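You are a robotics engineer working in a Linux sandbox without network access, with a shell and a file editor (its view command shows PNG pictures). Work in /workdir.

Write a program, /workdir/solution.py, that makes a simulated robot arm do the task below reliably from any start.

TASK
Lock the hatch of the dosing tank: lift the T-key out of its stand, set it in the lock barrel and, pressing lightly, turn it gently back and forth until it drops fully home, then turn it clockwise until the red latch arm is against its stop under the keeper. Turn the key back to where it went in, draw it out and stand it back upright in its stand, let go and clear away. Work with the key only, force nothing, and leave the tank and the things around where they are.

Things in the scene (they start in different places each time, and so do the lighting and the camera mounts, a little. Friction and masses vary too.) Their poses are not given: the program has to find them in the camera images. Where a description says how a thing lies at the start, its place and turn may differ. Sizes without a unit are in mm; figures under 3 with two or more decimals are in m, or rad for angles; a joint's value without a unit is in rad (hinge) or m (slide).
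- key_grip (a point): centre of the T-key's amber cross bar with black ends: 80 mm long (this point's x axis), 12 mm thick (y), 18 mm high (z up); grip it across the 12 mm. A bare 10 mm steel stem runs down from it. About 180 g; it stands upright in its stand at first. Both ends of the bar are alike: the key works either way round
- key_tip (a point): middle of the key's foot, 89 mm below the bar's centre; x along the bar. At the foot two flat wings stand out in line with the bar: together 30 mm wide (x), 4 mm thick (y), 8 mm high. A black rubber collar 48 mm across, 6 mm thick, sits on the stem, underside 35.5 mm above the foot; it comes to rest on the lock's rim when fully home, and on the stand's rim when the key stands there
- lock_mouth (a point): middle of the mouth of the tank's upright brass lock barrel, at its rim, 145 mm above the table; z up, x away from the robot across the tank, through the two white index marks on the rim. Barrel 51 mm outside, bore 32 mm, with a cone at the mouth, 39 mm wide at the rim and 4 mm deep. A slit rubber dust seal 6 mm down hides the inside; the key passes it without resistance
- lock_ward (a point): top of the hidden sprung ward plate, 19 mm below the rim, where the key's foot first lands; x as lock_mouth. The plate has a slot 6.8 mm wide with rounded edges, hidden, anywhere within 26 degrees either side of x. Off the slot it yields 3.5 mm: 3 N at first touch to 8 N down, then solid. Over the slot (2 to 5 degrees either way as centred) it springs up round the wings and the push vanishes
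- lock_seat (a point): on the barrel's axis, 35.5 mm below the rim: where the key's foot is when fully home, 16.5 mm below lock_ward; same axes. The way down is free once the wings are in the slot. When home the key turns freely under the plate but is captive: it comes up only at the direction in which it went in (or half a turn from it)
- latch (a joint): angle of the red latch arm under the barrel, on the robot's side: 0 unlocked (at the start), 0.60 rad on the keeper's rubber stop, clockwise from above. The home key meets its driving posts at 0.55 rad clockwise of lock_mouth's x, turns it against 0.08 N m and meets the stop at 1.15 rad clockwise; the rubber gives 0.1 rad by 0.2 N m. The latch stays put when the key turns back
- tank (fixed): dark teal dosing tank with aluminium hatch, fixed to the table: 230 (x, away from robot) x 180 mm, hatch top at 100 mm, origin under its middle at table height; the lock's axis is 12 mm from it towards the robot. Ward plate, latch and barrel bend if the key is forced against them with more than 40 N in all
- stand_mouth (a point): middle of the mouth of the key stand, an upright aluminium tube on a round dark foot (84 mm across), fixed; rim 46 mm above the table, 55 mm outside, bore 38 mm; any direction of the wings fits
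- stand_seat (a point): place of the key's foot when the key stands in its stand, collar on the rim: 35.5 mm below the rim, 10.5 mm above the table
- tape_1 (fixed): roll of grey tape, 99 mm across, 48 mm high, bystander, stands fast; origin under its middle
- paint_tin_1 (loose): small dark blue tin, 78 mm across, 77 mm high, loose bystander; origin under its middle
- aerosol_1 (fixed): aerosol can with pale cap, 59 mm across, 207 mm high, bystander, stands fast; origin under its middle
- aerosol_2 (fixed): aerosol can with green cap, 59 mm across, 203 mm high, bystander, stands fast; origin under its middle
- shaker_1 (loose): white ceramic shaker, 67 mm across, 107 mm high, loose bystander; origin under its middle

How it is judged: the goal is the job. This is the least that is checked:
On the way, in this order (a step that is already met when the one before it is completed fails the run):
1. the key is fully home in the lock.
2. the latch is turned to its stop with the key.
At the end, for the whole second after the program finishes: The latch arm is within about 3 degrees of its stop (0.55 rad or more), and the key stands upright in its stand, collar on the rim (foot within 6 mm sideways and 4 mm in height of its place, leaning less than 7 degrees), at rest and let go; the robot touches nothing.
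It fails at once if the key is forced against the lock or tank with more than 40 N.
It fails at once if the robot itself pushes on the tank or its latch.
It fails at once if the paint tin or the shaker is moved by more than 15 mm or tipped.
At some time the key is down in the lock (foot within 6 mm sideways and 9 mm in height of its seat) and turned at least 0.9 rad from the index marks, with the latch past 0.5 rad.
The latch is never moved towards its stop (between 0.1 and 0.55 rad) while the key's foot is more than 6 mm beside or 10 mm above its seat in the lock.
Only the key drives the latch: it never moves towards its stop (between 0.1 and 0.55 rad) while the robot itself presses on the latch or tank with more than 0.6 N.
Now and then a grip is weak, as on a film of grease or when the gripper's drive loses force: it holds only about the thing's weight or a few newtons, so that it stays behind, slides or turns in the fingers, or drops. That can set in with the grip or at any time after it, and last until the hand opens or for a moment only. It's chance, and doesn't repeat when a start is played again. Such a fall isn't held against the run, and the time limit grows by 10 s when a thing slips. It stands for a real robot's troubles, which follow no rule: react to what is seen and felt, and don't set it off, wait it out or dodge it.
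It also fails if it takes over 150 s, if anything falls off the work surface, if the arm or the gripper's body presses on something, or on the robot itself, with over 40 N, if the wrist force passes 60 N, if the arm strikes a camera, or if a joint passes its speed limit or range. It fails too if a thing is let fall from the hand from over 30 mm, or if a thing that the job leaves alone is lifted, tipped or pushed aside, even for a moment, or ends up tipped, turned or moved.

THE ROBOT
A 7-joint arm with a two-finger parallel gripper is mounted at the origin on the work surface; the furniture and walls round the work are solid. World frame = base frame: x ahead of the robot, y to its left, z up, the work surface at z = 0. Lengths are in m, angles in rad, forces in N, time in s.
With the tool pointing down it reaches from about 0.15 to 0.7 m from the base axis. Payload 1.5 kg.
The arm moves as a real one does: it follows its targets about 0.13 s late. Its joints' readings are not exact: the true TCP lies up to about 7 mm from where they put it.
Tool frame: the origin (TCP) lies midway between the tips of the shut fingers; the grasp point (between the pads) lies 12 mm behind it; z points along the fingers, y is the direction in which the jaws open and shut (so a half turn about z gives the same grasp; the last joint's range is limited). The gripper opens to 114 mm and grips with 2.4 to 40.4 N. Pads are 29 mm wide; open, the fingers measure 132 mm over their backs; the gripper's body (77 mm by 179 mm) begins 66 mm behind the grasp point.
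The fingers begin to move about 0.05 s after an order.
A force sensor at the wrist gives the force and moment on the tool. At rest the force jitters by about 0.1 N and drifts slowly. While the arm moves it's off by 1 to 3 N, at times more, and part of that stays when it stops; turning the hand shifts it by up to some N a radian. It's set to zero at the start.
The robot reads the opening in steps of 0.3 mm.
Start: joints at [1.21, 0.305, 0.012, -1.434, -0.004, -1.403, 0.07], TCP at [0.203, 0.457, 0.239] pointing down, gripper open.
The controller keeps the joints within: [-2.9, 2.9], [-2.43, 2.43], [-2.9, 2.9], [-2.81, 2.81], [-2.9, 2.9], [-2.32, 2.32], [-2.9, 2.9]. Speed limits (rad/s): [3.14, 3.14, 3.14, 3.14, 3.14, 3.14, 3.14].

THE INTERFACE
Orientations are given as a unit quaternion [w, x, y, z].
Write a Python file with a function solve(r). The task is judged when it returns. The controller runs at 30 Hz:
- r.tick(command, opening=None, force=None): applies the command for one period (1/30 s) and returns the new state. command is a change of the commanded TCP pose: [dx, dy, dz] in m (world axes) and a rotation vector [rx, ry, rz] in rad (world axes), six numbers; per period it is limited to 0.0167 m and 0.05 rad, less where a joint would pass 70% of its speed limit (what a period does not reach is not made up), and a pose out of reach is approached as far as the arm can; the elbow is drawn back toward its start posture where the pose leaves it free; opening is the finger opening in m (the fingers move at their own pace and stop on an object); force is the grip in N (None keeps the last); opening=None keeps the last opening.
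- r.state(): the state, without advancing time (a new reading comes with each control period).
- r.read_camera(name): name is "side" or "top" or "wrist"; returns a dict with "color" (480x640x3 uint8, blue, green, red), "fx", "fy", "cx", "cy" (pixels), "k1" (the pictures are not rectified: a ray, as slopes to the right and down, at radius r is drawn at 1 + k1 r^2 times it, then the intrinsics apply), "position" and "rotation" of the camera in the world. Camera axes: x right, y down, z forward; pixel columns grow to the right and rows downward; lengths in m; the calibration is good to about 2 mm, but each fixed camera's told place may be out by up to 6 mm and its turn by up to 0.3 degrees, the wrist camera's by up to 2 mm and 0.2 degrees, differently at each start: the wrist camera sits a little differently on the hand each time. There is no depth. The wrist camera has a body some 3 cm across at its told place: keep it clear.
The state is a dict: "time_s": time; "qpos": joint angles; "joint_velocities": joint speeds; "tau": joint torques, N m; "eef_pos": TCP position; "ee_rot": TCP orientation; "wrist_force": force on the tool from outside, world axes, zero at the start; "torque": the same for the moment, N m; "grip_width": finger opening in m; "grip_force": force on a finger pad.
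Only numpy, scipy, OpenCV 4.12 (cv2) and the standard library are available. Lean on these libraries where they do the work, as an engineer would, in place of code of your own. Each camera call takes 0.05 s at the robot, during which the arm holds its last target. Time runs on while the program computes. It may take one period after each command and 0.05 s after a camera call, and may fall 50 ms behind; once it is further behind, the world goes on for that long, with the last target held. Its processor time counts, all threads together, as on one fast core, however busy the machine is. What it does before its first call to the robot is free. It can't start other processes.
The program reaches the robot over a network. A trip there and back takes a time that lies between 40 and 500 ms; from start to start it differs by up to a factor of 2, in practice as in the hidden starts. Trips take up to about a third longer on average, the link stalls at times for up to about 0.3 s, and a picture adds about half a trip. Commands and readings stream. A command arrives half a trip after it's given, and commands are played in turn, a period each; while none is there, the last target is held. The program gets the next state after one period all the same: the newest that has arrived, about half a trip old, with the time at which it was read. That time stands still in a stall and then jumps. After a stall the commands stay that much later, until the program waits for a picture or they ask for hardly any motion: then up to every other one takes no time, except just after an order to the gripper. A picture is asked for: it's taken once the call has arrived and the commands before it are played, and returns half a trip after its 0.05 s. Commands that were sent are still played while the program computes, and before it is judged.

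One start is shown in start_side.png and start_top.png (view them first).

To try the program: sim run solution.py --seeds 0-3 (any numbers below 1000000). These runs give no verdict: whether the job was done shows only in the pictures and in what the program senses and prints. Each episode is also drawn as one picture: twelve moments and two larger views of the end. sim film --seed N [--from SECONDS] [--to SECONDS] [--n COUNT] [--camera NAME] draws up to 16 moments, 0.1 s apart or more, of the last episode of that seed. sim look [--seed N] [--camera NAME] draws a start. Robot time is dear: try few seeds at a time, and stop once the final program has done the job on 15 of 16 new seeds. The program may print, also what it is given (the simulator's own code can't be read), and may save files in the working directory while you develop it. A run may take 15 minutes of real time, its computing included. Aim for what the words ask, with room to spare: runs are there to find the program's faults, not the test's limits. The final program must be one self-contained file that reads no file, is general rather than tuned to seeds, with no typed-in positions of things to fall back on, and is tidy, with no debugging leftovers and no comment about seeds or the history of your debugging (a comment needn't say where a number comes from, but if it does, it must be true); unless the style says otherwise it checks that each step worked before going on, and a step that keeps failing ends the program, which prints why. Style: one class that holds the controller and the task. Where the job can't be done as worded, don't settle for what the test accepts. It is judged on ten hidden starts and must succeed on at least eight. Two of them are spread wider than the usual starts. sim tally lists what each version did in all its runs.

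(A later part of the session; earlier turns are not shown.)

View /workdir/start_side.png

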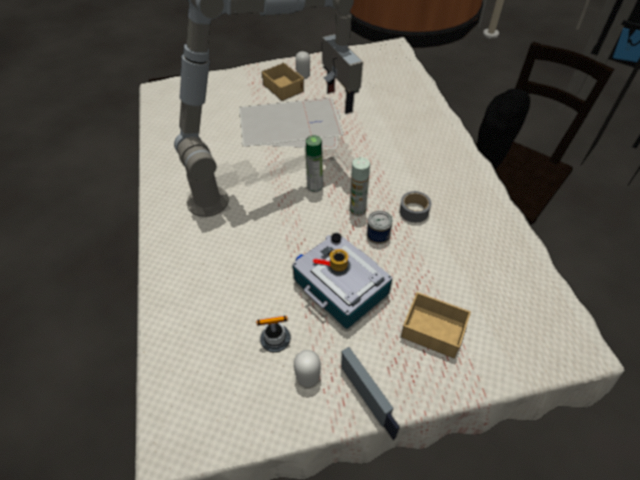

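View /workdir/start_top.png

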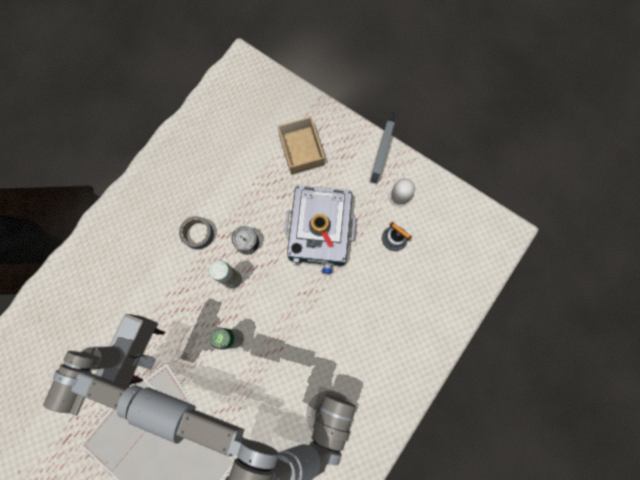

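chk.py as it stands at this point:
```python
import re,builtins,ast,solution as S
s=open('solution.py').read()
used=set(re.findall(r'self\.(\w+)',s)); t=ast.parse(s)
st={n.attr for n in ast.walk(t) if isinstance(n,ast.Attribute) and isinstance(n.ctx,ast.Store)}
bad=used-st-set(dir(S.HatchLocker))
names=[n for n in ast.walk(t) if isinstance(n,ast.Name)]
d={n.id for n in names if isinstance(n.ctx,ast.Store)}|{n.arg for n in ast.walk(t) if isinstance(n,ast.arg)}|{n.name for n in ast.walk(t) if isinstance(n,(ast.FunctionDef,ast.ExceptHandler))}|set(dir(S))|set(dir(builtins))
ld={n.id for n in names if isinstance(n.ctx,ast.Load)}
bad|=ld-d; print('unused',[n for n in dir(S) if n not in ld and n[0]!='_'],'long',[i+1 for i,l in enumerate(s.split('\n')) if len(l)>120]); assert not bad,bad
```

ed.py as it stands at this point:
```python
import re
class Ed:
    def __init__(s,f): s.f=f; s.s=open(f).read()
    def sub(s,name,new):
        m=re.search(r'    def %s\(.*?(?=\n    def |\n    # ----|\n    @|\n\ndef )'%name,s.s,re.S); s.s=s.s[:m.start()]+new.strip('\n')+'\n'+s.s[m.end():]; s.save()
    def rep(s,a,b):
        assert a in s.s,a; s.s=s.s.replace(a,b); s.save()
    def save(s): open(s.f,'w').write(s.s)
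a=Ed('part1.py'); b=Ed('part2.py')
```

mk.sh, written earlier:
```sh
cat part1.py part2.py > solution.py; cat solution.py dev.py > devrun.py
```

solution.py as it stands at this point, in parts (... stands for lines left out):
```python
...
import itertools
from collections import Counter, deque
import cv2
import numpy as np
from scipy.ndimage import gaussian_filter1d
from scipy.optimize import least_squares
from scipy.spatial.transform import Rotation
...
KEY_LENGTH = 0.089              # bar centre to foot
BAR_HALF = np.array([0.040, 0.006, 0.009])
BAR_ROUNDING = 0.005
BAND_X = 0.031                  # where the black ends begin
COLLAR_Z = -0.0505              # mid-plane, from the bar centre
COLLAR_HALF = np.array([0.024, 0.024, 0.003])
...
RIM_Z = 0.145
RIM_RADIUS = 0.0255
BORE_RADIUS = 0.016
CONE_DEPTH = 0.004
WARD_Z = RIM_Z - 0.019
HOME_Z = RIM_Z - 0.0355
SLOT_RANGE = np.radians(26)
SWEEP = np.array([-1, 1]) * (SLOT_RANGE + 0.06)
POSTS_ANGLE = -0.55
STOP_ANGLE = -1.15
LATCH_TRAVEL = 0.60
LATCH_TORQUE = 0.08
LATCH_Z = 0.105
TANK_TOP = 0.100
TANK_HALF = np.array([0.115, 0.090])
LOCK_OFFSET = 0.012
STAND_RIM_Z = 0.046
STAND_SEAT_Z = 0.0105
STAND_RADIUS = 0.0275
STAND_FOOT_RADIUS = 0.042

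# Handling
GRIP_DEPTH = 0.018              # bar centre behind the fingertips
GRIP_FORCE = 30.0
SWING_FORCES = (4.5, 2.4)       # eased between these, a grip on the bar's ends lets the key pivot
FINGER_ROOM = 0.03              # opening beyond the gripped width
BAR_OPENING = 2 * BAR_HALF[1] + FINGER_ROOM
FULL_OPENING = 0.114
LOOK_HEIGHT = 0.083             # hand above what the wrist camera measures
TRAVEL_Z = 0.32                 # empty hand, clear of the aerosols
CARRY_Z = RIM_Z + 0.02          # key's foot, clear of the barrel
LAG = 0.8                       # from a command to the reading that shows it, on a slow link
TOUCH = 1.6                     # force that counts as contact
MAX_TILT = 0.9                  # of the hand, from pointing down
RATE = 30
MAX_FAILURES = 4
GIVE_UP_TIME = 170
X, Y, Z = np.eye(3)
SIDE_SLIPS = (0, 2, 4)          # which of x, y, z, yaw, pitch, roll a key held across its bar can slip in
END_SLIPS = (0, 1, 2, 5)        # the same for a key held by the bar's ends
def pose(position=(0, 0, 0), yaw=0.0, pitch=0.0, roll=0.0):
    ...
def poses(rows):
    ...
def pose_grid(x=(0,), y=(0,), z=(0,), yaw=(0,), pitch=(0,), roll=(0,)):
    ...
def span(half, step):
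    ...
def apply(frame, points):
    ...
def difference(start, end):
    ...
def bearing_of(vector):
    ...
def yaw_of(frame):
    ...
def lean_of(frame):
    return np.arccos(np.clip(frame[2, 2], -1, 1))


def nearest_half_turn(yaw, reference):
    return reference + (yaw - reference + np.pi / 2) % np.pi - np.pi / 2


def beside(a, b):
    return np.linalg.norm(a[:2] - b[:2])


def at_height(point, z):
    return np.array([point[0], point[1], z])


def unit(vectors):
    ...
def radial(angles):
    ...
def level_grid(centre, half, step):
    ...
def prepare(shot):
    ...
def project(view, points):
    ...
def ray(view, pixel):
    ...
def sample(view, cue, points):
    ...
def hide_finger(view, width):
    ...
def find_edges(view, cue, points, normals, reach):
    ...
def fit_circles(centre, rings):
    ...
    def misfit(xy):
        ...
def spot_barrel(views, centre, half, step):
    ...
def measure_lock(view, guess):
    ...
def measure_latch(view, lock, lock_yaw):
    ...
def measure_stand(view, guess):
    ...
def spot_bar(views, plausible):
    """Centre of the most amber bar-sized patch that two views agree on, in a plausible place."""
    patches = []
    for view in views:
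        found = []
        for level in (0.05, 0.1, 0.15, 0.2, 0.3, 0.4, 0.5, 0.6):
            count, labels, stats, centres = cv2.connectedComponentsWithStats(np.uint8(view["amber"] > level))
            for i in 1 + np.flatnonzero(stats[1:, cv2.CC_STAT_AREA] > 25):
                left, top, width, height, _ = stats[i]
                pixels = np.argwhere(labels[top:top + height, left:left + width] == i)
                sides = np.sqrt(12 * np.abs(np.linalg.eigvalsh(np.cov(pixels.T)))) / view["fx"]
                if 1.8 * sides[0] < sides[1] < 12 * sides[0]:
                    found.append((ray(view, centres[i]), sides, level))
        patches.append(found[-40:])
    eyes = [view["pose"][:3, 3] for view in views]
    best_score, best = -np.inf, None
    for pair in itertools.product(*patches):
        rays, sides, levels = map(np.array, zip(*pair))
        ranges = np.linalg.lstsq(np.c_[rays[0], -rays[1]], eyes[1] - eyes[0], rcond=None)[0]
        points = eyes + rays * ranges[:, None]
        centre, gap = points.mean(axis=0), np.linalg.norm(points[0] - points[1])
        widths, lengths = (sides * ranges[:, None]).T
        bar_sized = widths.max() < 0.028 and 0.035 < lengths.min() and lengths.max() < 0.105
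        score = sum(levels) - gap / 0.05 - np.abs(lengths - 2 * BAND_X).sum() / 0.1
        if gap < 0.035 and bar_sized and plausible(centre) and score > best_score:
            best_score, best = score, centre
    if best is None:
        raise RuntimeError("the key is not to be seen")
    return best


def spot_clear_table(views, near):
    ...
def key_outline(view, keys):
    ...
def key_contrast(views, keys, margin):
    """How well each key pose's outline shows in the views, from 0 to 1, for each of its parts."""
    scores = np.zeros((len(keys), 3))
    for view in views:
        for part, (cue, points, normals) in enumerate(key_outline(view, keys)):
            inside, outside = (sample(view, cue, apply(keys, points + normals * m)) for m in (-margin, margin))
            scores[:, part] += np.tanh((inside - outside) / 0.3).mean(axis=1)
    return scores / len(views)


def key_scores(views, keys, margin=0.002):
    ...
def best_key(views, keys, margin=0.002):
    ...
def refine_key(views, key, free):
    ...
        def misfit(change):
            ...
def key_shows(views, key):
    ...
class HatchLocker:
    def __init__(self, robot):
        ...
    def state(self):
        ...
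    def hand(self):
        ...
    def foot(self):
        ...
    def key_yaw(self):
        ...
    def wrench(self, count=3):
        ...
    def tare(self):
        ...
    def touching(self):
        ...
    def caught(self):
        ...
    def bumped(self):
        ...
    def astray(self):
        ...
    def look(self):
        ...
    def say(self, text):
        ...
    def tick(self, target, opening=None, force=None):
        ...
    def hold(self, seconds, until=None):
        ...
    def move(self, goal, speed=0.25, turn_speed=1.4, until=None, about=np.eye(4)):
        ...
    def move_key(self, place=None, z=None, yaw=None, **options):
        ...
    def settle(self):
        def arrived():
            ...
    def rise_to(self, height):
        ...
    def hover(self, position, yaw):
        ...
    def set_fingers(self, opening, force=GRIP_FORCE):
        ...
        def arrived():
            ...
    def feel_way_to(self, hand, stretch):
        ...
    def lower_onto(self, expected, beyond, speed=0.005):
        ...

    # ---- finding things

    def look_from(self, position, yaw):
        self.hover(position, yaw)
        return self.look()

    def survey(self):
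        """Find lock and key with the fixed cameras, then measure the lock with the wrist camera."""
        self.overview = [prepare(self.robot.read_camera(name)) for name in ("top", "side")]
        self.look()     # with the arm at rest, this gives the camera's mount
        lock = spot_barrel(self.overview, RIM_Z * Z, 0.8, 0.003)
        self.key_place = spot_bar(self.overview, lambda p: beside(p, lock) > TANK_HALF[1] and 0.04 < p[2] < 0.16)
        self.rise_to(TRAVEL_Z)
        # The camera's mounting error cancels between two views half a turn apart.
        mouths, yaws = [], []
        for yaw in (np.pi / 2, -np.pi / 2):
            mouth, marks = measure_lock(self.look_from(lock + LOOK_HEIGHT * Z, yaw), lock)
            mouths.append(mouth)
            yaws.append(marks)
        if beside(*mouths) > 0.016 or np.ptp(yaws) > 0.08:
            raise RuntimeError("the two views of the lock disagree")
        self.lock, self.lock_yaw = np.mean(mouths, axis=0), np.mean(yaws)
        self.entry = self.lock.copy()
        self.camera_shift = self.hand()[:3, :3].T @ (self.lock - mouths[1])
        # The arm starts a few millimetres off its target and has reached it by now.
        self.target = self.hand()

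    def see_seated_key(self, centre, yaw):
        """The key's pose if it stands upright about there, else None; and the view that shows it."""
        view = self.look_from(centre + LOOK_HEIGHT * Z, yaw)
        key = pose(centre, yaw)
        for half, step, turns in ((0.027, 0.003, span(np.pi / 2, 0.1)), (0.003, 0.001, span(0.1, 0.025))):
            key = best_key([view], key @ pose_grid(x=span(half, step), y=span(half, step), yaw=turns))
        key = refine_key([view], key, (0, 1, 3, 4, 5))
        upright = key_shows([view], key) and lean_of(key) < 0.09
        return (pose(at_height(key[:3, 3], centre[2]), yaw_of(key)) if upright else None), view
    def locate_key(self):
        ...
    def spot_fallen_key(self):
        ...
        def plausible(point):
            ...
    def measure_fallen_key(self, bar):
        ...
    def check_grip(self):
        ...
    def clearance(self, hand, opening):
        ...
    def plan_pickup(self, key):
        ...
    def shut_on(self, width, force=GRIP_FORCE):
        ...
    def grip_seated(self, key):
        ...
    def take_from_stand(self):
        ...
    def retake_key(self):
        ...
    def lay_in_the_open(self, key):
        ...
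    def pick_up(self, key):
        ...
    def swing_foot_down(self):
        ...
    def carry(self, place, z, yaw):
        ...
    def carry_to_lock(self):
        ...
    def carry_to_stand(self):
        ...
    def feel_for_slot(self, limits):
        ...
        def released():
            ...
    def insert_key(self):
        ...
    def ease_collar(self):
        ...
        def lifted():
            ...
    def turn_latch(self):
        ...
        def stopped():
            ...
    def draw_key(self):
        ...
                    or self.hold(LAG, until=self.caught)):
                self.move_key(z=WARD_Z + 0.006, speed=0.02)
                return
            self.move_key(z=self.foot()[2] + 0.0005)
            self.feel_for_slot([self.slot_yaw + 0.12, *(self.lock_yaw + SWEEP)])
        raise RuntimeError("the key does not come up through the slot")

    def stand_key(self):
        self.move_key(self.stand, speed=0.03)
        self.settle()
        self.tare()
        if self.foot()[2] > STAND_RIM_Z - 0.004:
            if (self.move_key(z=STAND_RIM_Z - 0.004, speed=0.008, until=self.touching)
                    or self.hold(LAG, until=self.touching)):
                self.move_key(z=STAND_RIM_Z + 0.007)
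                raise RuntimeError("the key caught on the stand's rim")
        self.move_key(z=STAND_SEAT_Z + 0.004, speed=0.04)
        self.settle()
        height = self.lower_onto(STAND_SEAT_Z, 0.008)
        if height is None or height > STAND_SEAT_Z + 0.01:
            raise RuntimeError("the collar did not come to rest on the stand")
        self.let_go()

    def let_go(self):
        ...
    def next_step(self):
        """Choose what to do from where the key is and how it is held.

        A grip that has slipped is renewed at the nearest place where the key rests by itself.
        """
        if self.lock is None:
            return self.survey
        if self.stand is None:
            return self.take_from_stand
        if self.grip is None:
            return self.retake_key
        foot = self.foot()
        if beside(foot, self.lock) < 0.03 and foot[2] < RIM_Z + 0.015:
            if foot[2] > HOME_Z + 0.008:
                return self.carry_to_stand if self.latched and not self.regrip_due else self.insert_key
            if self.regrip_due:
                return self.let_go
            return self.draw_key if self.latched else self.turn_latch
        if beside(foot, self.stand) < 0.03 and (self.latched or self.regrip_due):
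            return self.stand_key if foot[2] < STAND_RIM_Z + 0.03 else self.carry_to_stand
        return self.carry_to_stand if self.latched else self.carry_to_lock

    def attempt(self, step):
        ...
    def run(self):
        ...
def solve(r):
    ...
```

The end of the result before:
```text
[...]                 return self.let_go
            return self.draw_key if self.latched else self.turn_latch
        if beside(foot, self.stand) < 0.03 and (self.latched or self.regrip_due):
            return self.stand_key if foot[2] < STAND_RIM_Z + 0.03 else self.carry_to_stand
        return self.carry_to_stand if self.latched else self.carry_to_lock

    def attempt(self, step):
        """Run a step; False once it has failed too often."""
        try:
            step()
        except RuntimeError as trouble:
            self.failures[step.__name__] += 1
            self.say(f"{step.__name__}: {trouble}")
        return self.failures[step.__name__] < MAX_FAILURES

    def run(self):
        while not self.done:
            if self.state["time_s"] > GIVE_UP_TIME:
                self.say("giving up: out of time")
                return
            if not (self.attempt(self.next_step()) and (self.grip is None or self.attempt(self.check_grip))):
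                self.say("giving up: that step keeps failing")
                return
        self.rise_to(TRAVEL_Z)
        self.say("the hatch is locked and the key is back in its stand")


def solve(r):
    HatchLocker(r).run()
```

```bash
cd /workdir; python3 - <<'E' && sh mk.sh && python3 chk.py && sim run solution.py --seeds 100-103 
from ed import *
a.rep("count, labels","_, labels"); a.rep("from 0 to 1, for each","at best 1, for each")
a.rep("def beside(a, b):\n",'def beside(a, b):\n    """Horizontal distance."""\n')
a.rep("SWEEP = np.array([-1, 1]) * (SLOT_RANGE + 0.06)\n","SWEEP = np.array([-1, 1]) * (SLOT_RANGE + 0.06)     # limits of the search for the slot\n")
a.rep("LOCK_OFFSET = 0.012\n","LOCK_OFFSET = 0.012             # from the lock's axis to the tank's middle\n")
b.rep('''        if beside(foot, self.stand) < 0.03 and (self.latched or self.regrip_due):
''','''        if beside(foot, self.stand) < 0.03 and (self.latched or self.regrip_due):
            if foot[2] < STAND_SEAT_Z + 0.004:
                return self.let_go
''')
b.sub('survey','''
    def survey(self):
        """Find lock and key roughly with the fixed cameras."""
        self.overview = [prepare(self.robot.read_camera(name)) for name in ("top", "side")]
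        self.look()     # with the arm at rest, this gives the wrist camera's mount
        lock = spot_barrel(self.overview, RIM_Z * Z, 0.8, 0.003)
        self.key_place = spot_bar(self.overview, lambda p: beside(p, lock) > TANK_HALF[1] and 0.04 < p[2] < 0.16)
        self.lock = lock
        self.rise_to(TRAVEL_Z)

    def locate_lock(self):
        """Measure the lock in two wrist views half a turn apart, so that the camera's mounting error cancels."""
        mouths, yaws = [], []
        for yaw in np.array([np.pi / 2, -np.pi / 2]) + 0.2 * self.failures["locate_lock"]:
            mouth, marks = measure_lock(self.look_from(self.lock + LOOK_HEIGHT * Z, yaw), self.lock)
            mouths.append(mouth)
            yaws.append(marks)
        if beside(*mouths) > 0.016 or np.ptp(yaws) > 0.08:
            raise RuntimeError("the two views of the lock disagree")
        self.lock, self.lock_yaw = np.mean(mouths, axis=0), np.mean(yaws)
        self.entry = self.lock.copy()
        self.camera_shift = self.hand()[:3, :3].T @ (self.lock - mouths[1])
        # The arm starts a few millimetres off its target and has reached it by now.
        self.target = self.hand()
''')
b.rep("            return self.survey\n","            return self.survey\n        if self.lock_yaw is None:\n            return self.locate_lock\n")
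b.rep("    def stand_key(self):\n",'    def stand_key(self):\n        """Lower the key into the stand until its collar is on the rim, and let go."""\n')
E
```

```text
unused ['solve'] long []
seed 100: ran (85.58 s, 1.08 s of it while the program computed)
  peaks (forces smoothed over 0.04 s; joint_speed as a share of its limit): {'wrist_N': 6.06, 'joint_speed': 0.43}
  printed:
     44.2 s  key home, slot at 23 degrees
     56.0 s  latch on its stop: seen at 0.60 rad, key turned 1.17 rad
     82.8 s  key upright in its stand, 0.8 mm off centre
     84.0 s  the hatch is locked and the key is back in its stand
seed 101: ran (81.14 s, 1.19 s of it while the program computed)
  peaks (forces smoothed over 0.04 s; joint_speed as a share of its limit): {'wrist_N': 5.44, 'joint_speed': 0.54}
  printed:
     41.0 s  key home, slot at 23 degrees
     52.7 s  latch on its stop: seen at 0.60 rad, key turned 1.17 rad
     78.3 s  key upright in its stand, 0.4 mm off centre
     79.5 s  the hatch is locked and the key is back in its stand
seed 102: ran (85.21 s, 1.2 s of it while the program computed)
  peaks (forces smoothed over 0.04 s; joint_speed as a share of its limit): {'wrist_N': 7.23, 'joint_speed': 0.53}
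  printed:
     44.0 s  key home, slot at 18 degrees
     56.4 s  latch on its stop: seen at 0.60 rad, key turned 1.17 rad
     82.1 s  key upright in its stand, 0.1 mm off centre
     83.4 s  the hatch is locked and the key is back in its stand
seed 103: ran (89.85 s, 1.16 s of it while the program computed)
  peaks (forces smoothed over 0.04 s; joint_speed as a share of its limit): {'wrist_N': 7.34, 'joint_speed': 0.56}
  printed:
     48.7 s  key home, slot at -9 degrees
     60.2 s  latch on its stop: seen at 0.60 rad, key turned 1.17 rad
     86.8 s  key upright in its stand, 0.2 mm off centre
     88.0 s  the hatch is locked and the key is back in its stand
seed 100 drawn, picture: /workdir/pics/film_82_100.png
seed 101 drawn, picture: /workdir/pics/film_82_101.png
seed 102 drawn, picture: /workdir/pics/film_82_102.png
seed 103 drawn, picture: /workdir/pics/film_82_103.png
4 run
```

View /workdir/pics/film_82_103.png

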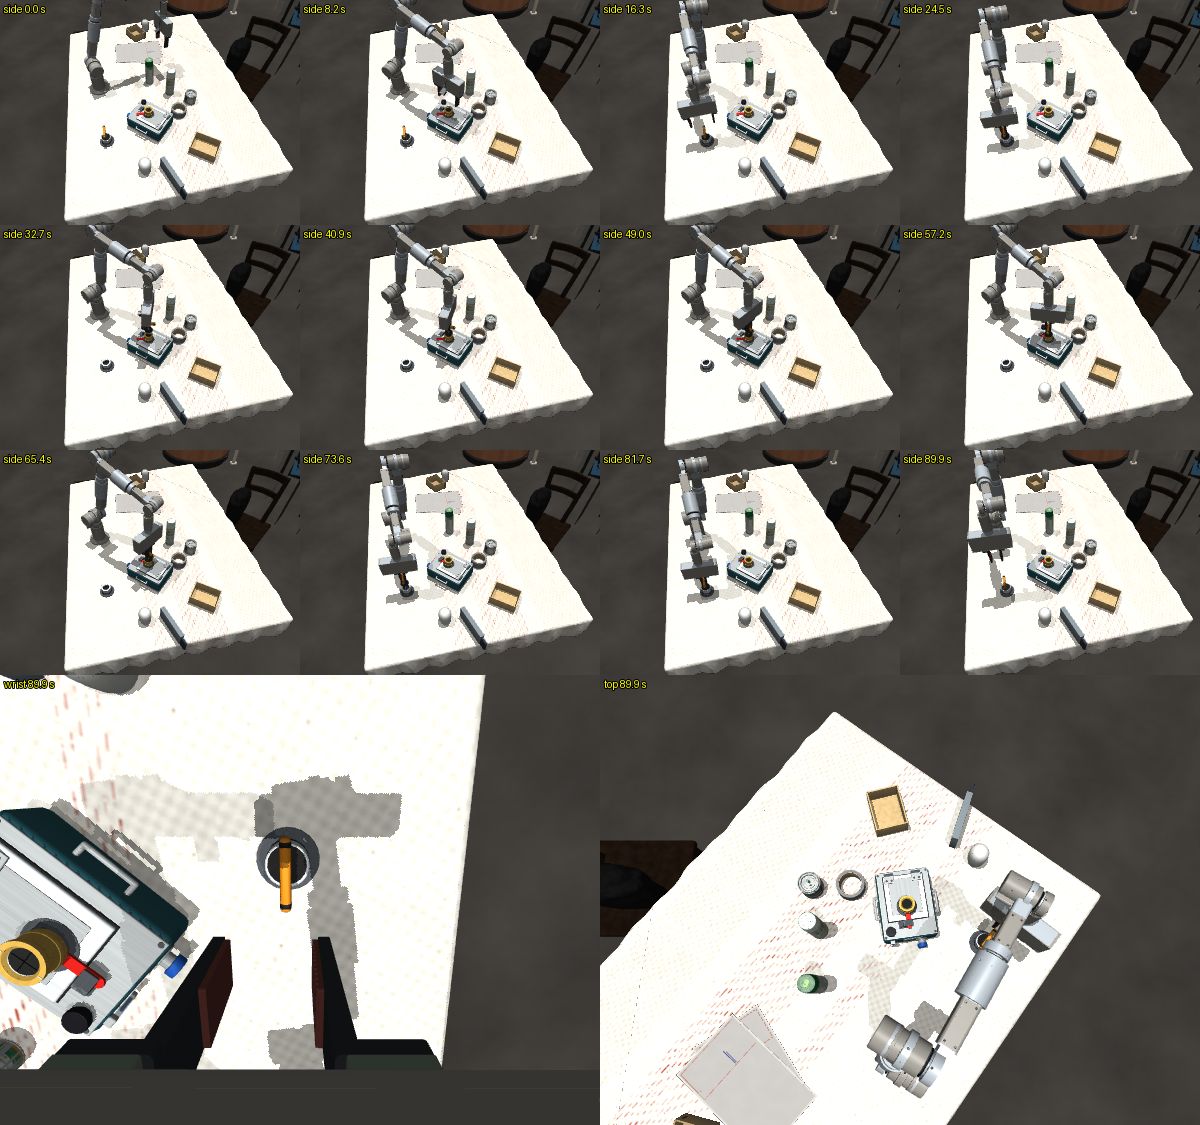

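```bash
cd /workdir; sim run solution.py --seeds 104-109 | grep -v drawn; sim run solution.py --seeds 110-115 | grep -v drawn
```

```text
seed 104: ran (80.53 s, 1.15 s of it while the program computed)
  peaks (forces smoothed over 0.04 s; joint_speed as a share of its limit): {'wrist_N': 2.86, 'joint_speed': 0.55}
  printed:
     40.5 s  key home, slot at 26 degrees
     52.4 s  latch on its stop: seen at 0.60 rad, key turned 1.17 rad
     77.5 s  key upright in its stand, 0.5 mm off centre
     78.7 s  the hatch is locked and the key is back in its stand
seed 105: ran (80.53 s, 1.23 s of it while the program computed)
  peaks (forces smoothed over 0.04 s; joint_speed as a share of its limit): {'wrist_N': 6.06, 'joint_speed': 0.51}
  printed:
     44.8 s  key home, slot at -3 degrees
     55.6 s  latch on its stop: seen at 0.60 rad, key turned 1.17 rad
     77.7 s  key upright in its stand, 0.3 mm off centre
     78.9 s  the hatch is locked and the key is back in its stand
seed 106: ran (80.58 s, 1.1 s of it while the program computed)
  peaks (forces smoothed over 0.04 s; joint_speed as a share of its limit): {'wrist_N': 5.74, 'joint_speed': 0.5}
  printed:
     46.6 s  key home, slot at -16 degrees
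     56.7 s  latch on its stop: seen at 0.60 rad, key turned 1.17 rad
     77.8 s  key upright in its stand, 0.3 mm off centre
     79.0 s  the hatch is locked and the key is back in its stand
seed 107: ran (85.85 s, 1.21 s of it while the program computed)
  peaks (forces smoothed over 0.04 s; joint_speed as a share of its limit): {'wrist_N': 3.54, 'joint_speed': 0.45}
  printed:
     46.3 s  key home, slot at 16 degrees
     58.9 s  latch on its stop: seen at 0.61 rad, key turned 1.18 rad
     82.8 s  key upright in its stand, 0.7 mm off centre
     84.0 s  the hatch is locked and the key is back in its stand
seed 108: ran (100.24 s, 1.52 s of it while the program computed)
  peaks (forces smoothed over 0.04 s; joint_speed as a share of its limit): {'wrist_N': 8.18, 'joint_speed': 0.45}
  printed:
     23.7 s  the key has moved in the fingers by 16.2 mm and 0.1 degrees
     58.2 s  key home, slot at -1 degrees
     69.7 s  latch on its stop: seen at 0.60 rad, key turned 1.17 rad
     97.2 s  key upright in its stand, 0.2 mm off centre
     98.5 s  the hatch is locked and the key is back in its stand
seed 109: ran (81.29 s, 1.28 s of it while the program computed)
  peaks (forces smoothed over 0.04 s; joint_speed as a share of its limit): {'wrist_N': 6.74, 'joint_speed': 0.46}
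  printed:
     41.1 s  key home, slot at 26 degrees
     52.8 s  latch on its stop: seen at 0.60 rad, key turned 1.17 rad
     78.3 s  key upright in its stand, 0.6 mm off centre
     79.5 s  the hatch is locked and the key is back in its stand
6 run
seed 110: ran (88.47 s, 1.13 s of it while the program computed)
  peaks (forces smoothed over 0.04 s; joint_speed as a share of its limit): {'wrist_N': 6.55, 'joint_speed': 0.42}
  printed:
     47.1 s  key home, slot at -1 degrees
     59.1 s  latch on its stop: seen at 0.59 rad, key turned 1.18 rad
     85.5 s  key upright in its stand, 0.3 mm off centre
     86.6 s  the hatch is locked and the key is back in its stand
seed 111: ran (78.53 s, 1.2 s of it while the program computed)
  peaks (forces smoothed over 0.04 s; joint_speed as a share of its limit): {'wrist_N': 5.5, 'joint_speed': 0.47}
  printed:
     40.1 s  key home, slot at 26 degrees
     52.2 s  latch on its stop: seen at 0.60 rad, key turned 1.18 rad
     75.7 s  key upright in its stand, 0.3 mm off centre
     76.9 s  the hatch is locked and the key is back in its stand
seed 112: ran (82.66 s, 1.16 s of it while the program computed)
  peaks (forces smoothed over 0.04 s; joint_speed as a share of its limit): {'wrist_N': 6.13, 'joint_speed': 0.51}
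  printed:
     45.8 s  key home, slot at -10 degrees
     57.2 s  latch on its stop: seen at 0.60 rad, key turned 1.18 rad
     79.8 s  key upright in its stand, 0.2 mm off centre
     80.9 s  the hatch is locked and the key is back in its stand
seed 113: ran (85.51 s, 1.18 s of it while the program computed)
  peaks (forces smoothed over 0.04 s; joint_speed as a share of its limit): {'wrist_N': 6.18, 'joint_speed': 0.47}
  printed:
     47.7 s  key home, slot at -10 degrees
     58.9 s  latch on its stop: seen at 0.60 rad, key turned 1.17 rad
     82.5 s  key upright in its stand, 0.1 mm off centre
     83.7 s  the hatch is locked and the key is back in its stand
seed 114: ran (105.1 s, 1.32 s of it while the program computed)
  peaks (forces smoothed over 0.04 s; joint_speed as a share of its limit): {'wrist_N': 8.0, 'joint_speed': 0.53}
  printed:
     44.3 s  insert_key: the collar did not come to rest on the rim
     53.0 s  insert_key: the collar did not come to rest on the rim
     65.0 s  key home, slot at -12 degrees
     76.4 s  latch on its stop: seen at 0.61 rad, key turned 1.17 rad
    102.0 s  key upright in its stand, 0.1 mm off centre
    103.3 s  the hatch is locked and the key is back in its stand
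seed 115: ran (84.13 s, 1.1 s of it while the program computed)
  peaks (forces smoothed over 0.04 s; joint_speed as a share of its limit): {'wrist_N': 5.44, 'joint_speed': 0.45}
  printed:
     42.9 s  key home, slot at 26 degrees
     54.3 s  latch on its stop: seen at 0.61 rad, key turned 1.17 rad
     81.3 s  key upright in its stand, 1.1 mm off centre
     82.5 s  the hatch is locked and the key is back in its stand
6 run
```

```bash
cd /workdir; python3 - <<'E'
import cv2,glob,numpy as np
ims=[]
for s in range(100,116):
    im=cv2.imread(glob.glob('pics/film_*_%d.png'%s)[0])[675:]; im=cv2.resize(np.hstack([im[:,:600],im[100:350,800:1100].repeat(1,0).copy()][:1]+[cv2.resize(im[100:350,790:1090],(540,450))]),None,fx=.58,fy=.58,interpolation=cv2.INTER_AREA)
    cv2.putText(im,str(s),(5,20),0,.7,(255,0,0),2); ims.append(im)
ims+=[ims[0]*0]*2
cv2.imwrite('v.png',np.vstack([np.hstack(ims[i:i+3]) for i in range(0,18,3)]))
E
sim tally | tail -8; grep -niE 'seed|pickle|open\(|DEV' solution.py; wc -l solution.py
```

View /workdir/v.png

```text
version 19, i3.py: 1 runs, on seeds 11; peak wrist force 6 N, highest fall 144 mm, largest shift of a thing to be left alone 0 mm
version 20, i2.py: 1 runs, on seeds 10; peak wrist force 6 N, highest fall 95 mm, largest shift of a thing to be left alone 0 mm
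version 21, i3.py: 1 runs, on seeds 11; peak wrist force 6 N, highest fall 139 mm, largest shift of a thing to be left alone 0 mm
version 22, i2.py: 1 runs, on seeds 10; peak wrist force 3 N, highest fall 95 mm, largest shift of a thing to be left alone 0 mm
version 23, i3.py: 1 runs, on seeds 12; peak wrist force 6 N, highest fall 13 mm, largest shift of a thing to be left alone 0 mm
version 24, i1.py: 1 runs, on seeds 6; peak wrist force 5 N, highest fall 125 mm, largest shift of a thing to be left alone 0 mm
version 25, i4.py: 2 runs, on seeds 12,15; peak wrist force 16 N, highest fall 6 mm, largest shift of a thing to be left alone 0 mm
version 26, solution.py as it stands: 16 runs, on seeds 100-115; peak wrist force 8 N, highest fall 0 mm, largest shift of a thing to be left alone 0 mm
745:    def lay_in_the_open(self, key):
768:        plan = self.plan_pickup(key) or self.plan_pickup(self.lay_in_the_open(key))
969 solution.py
```

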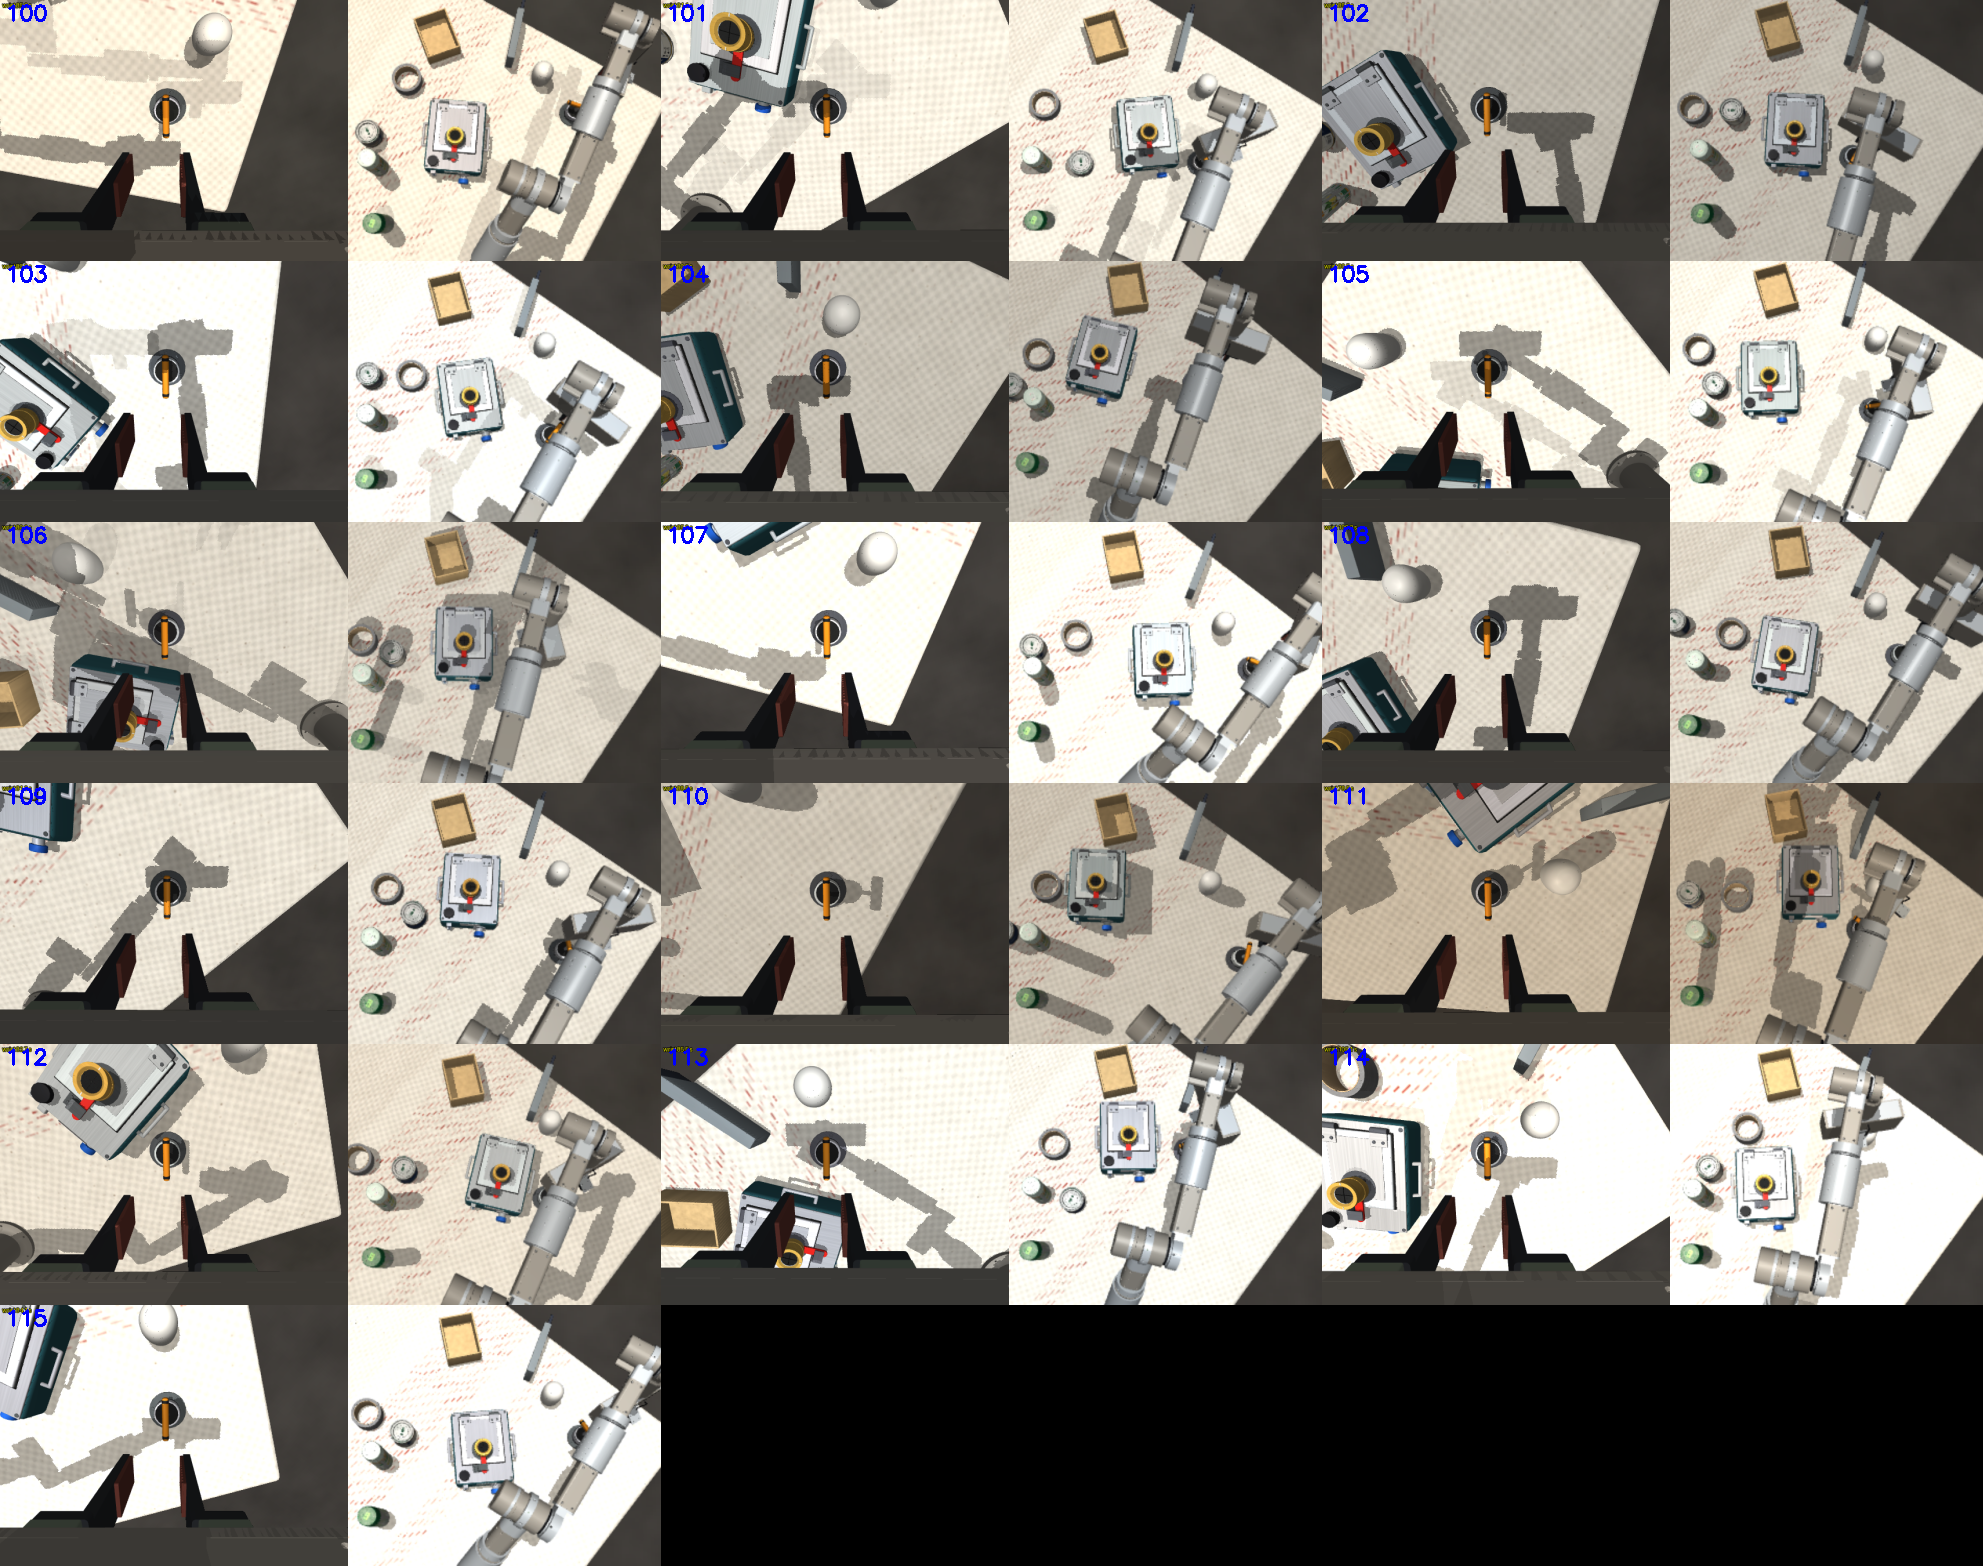

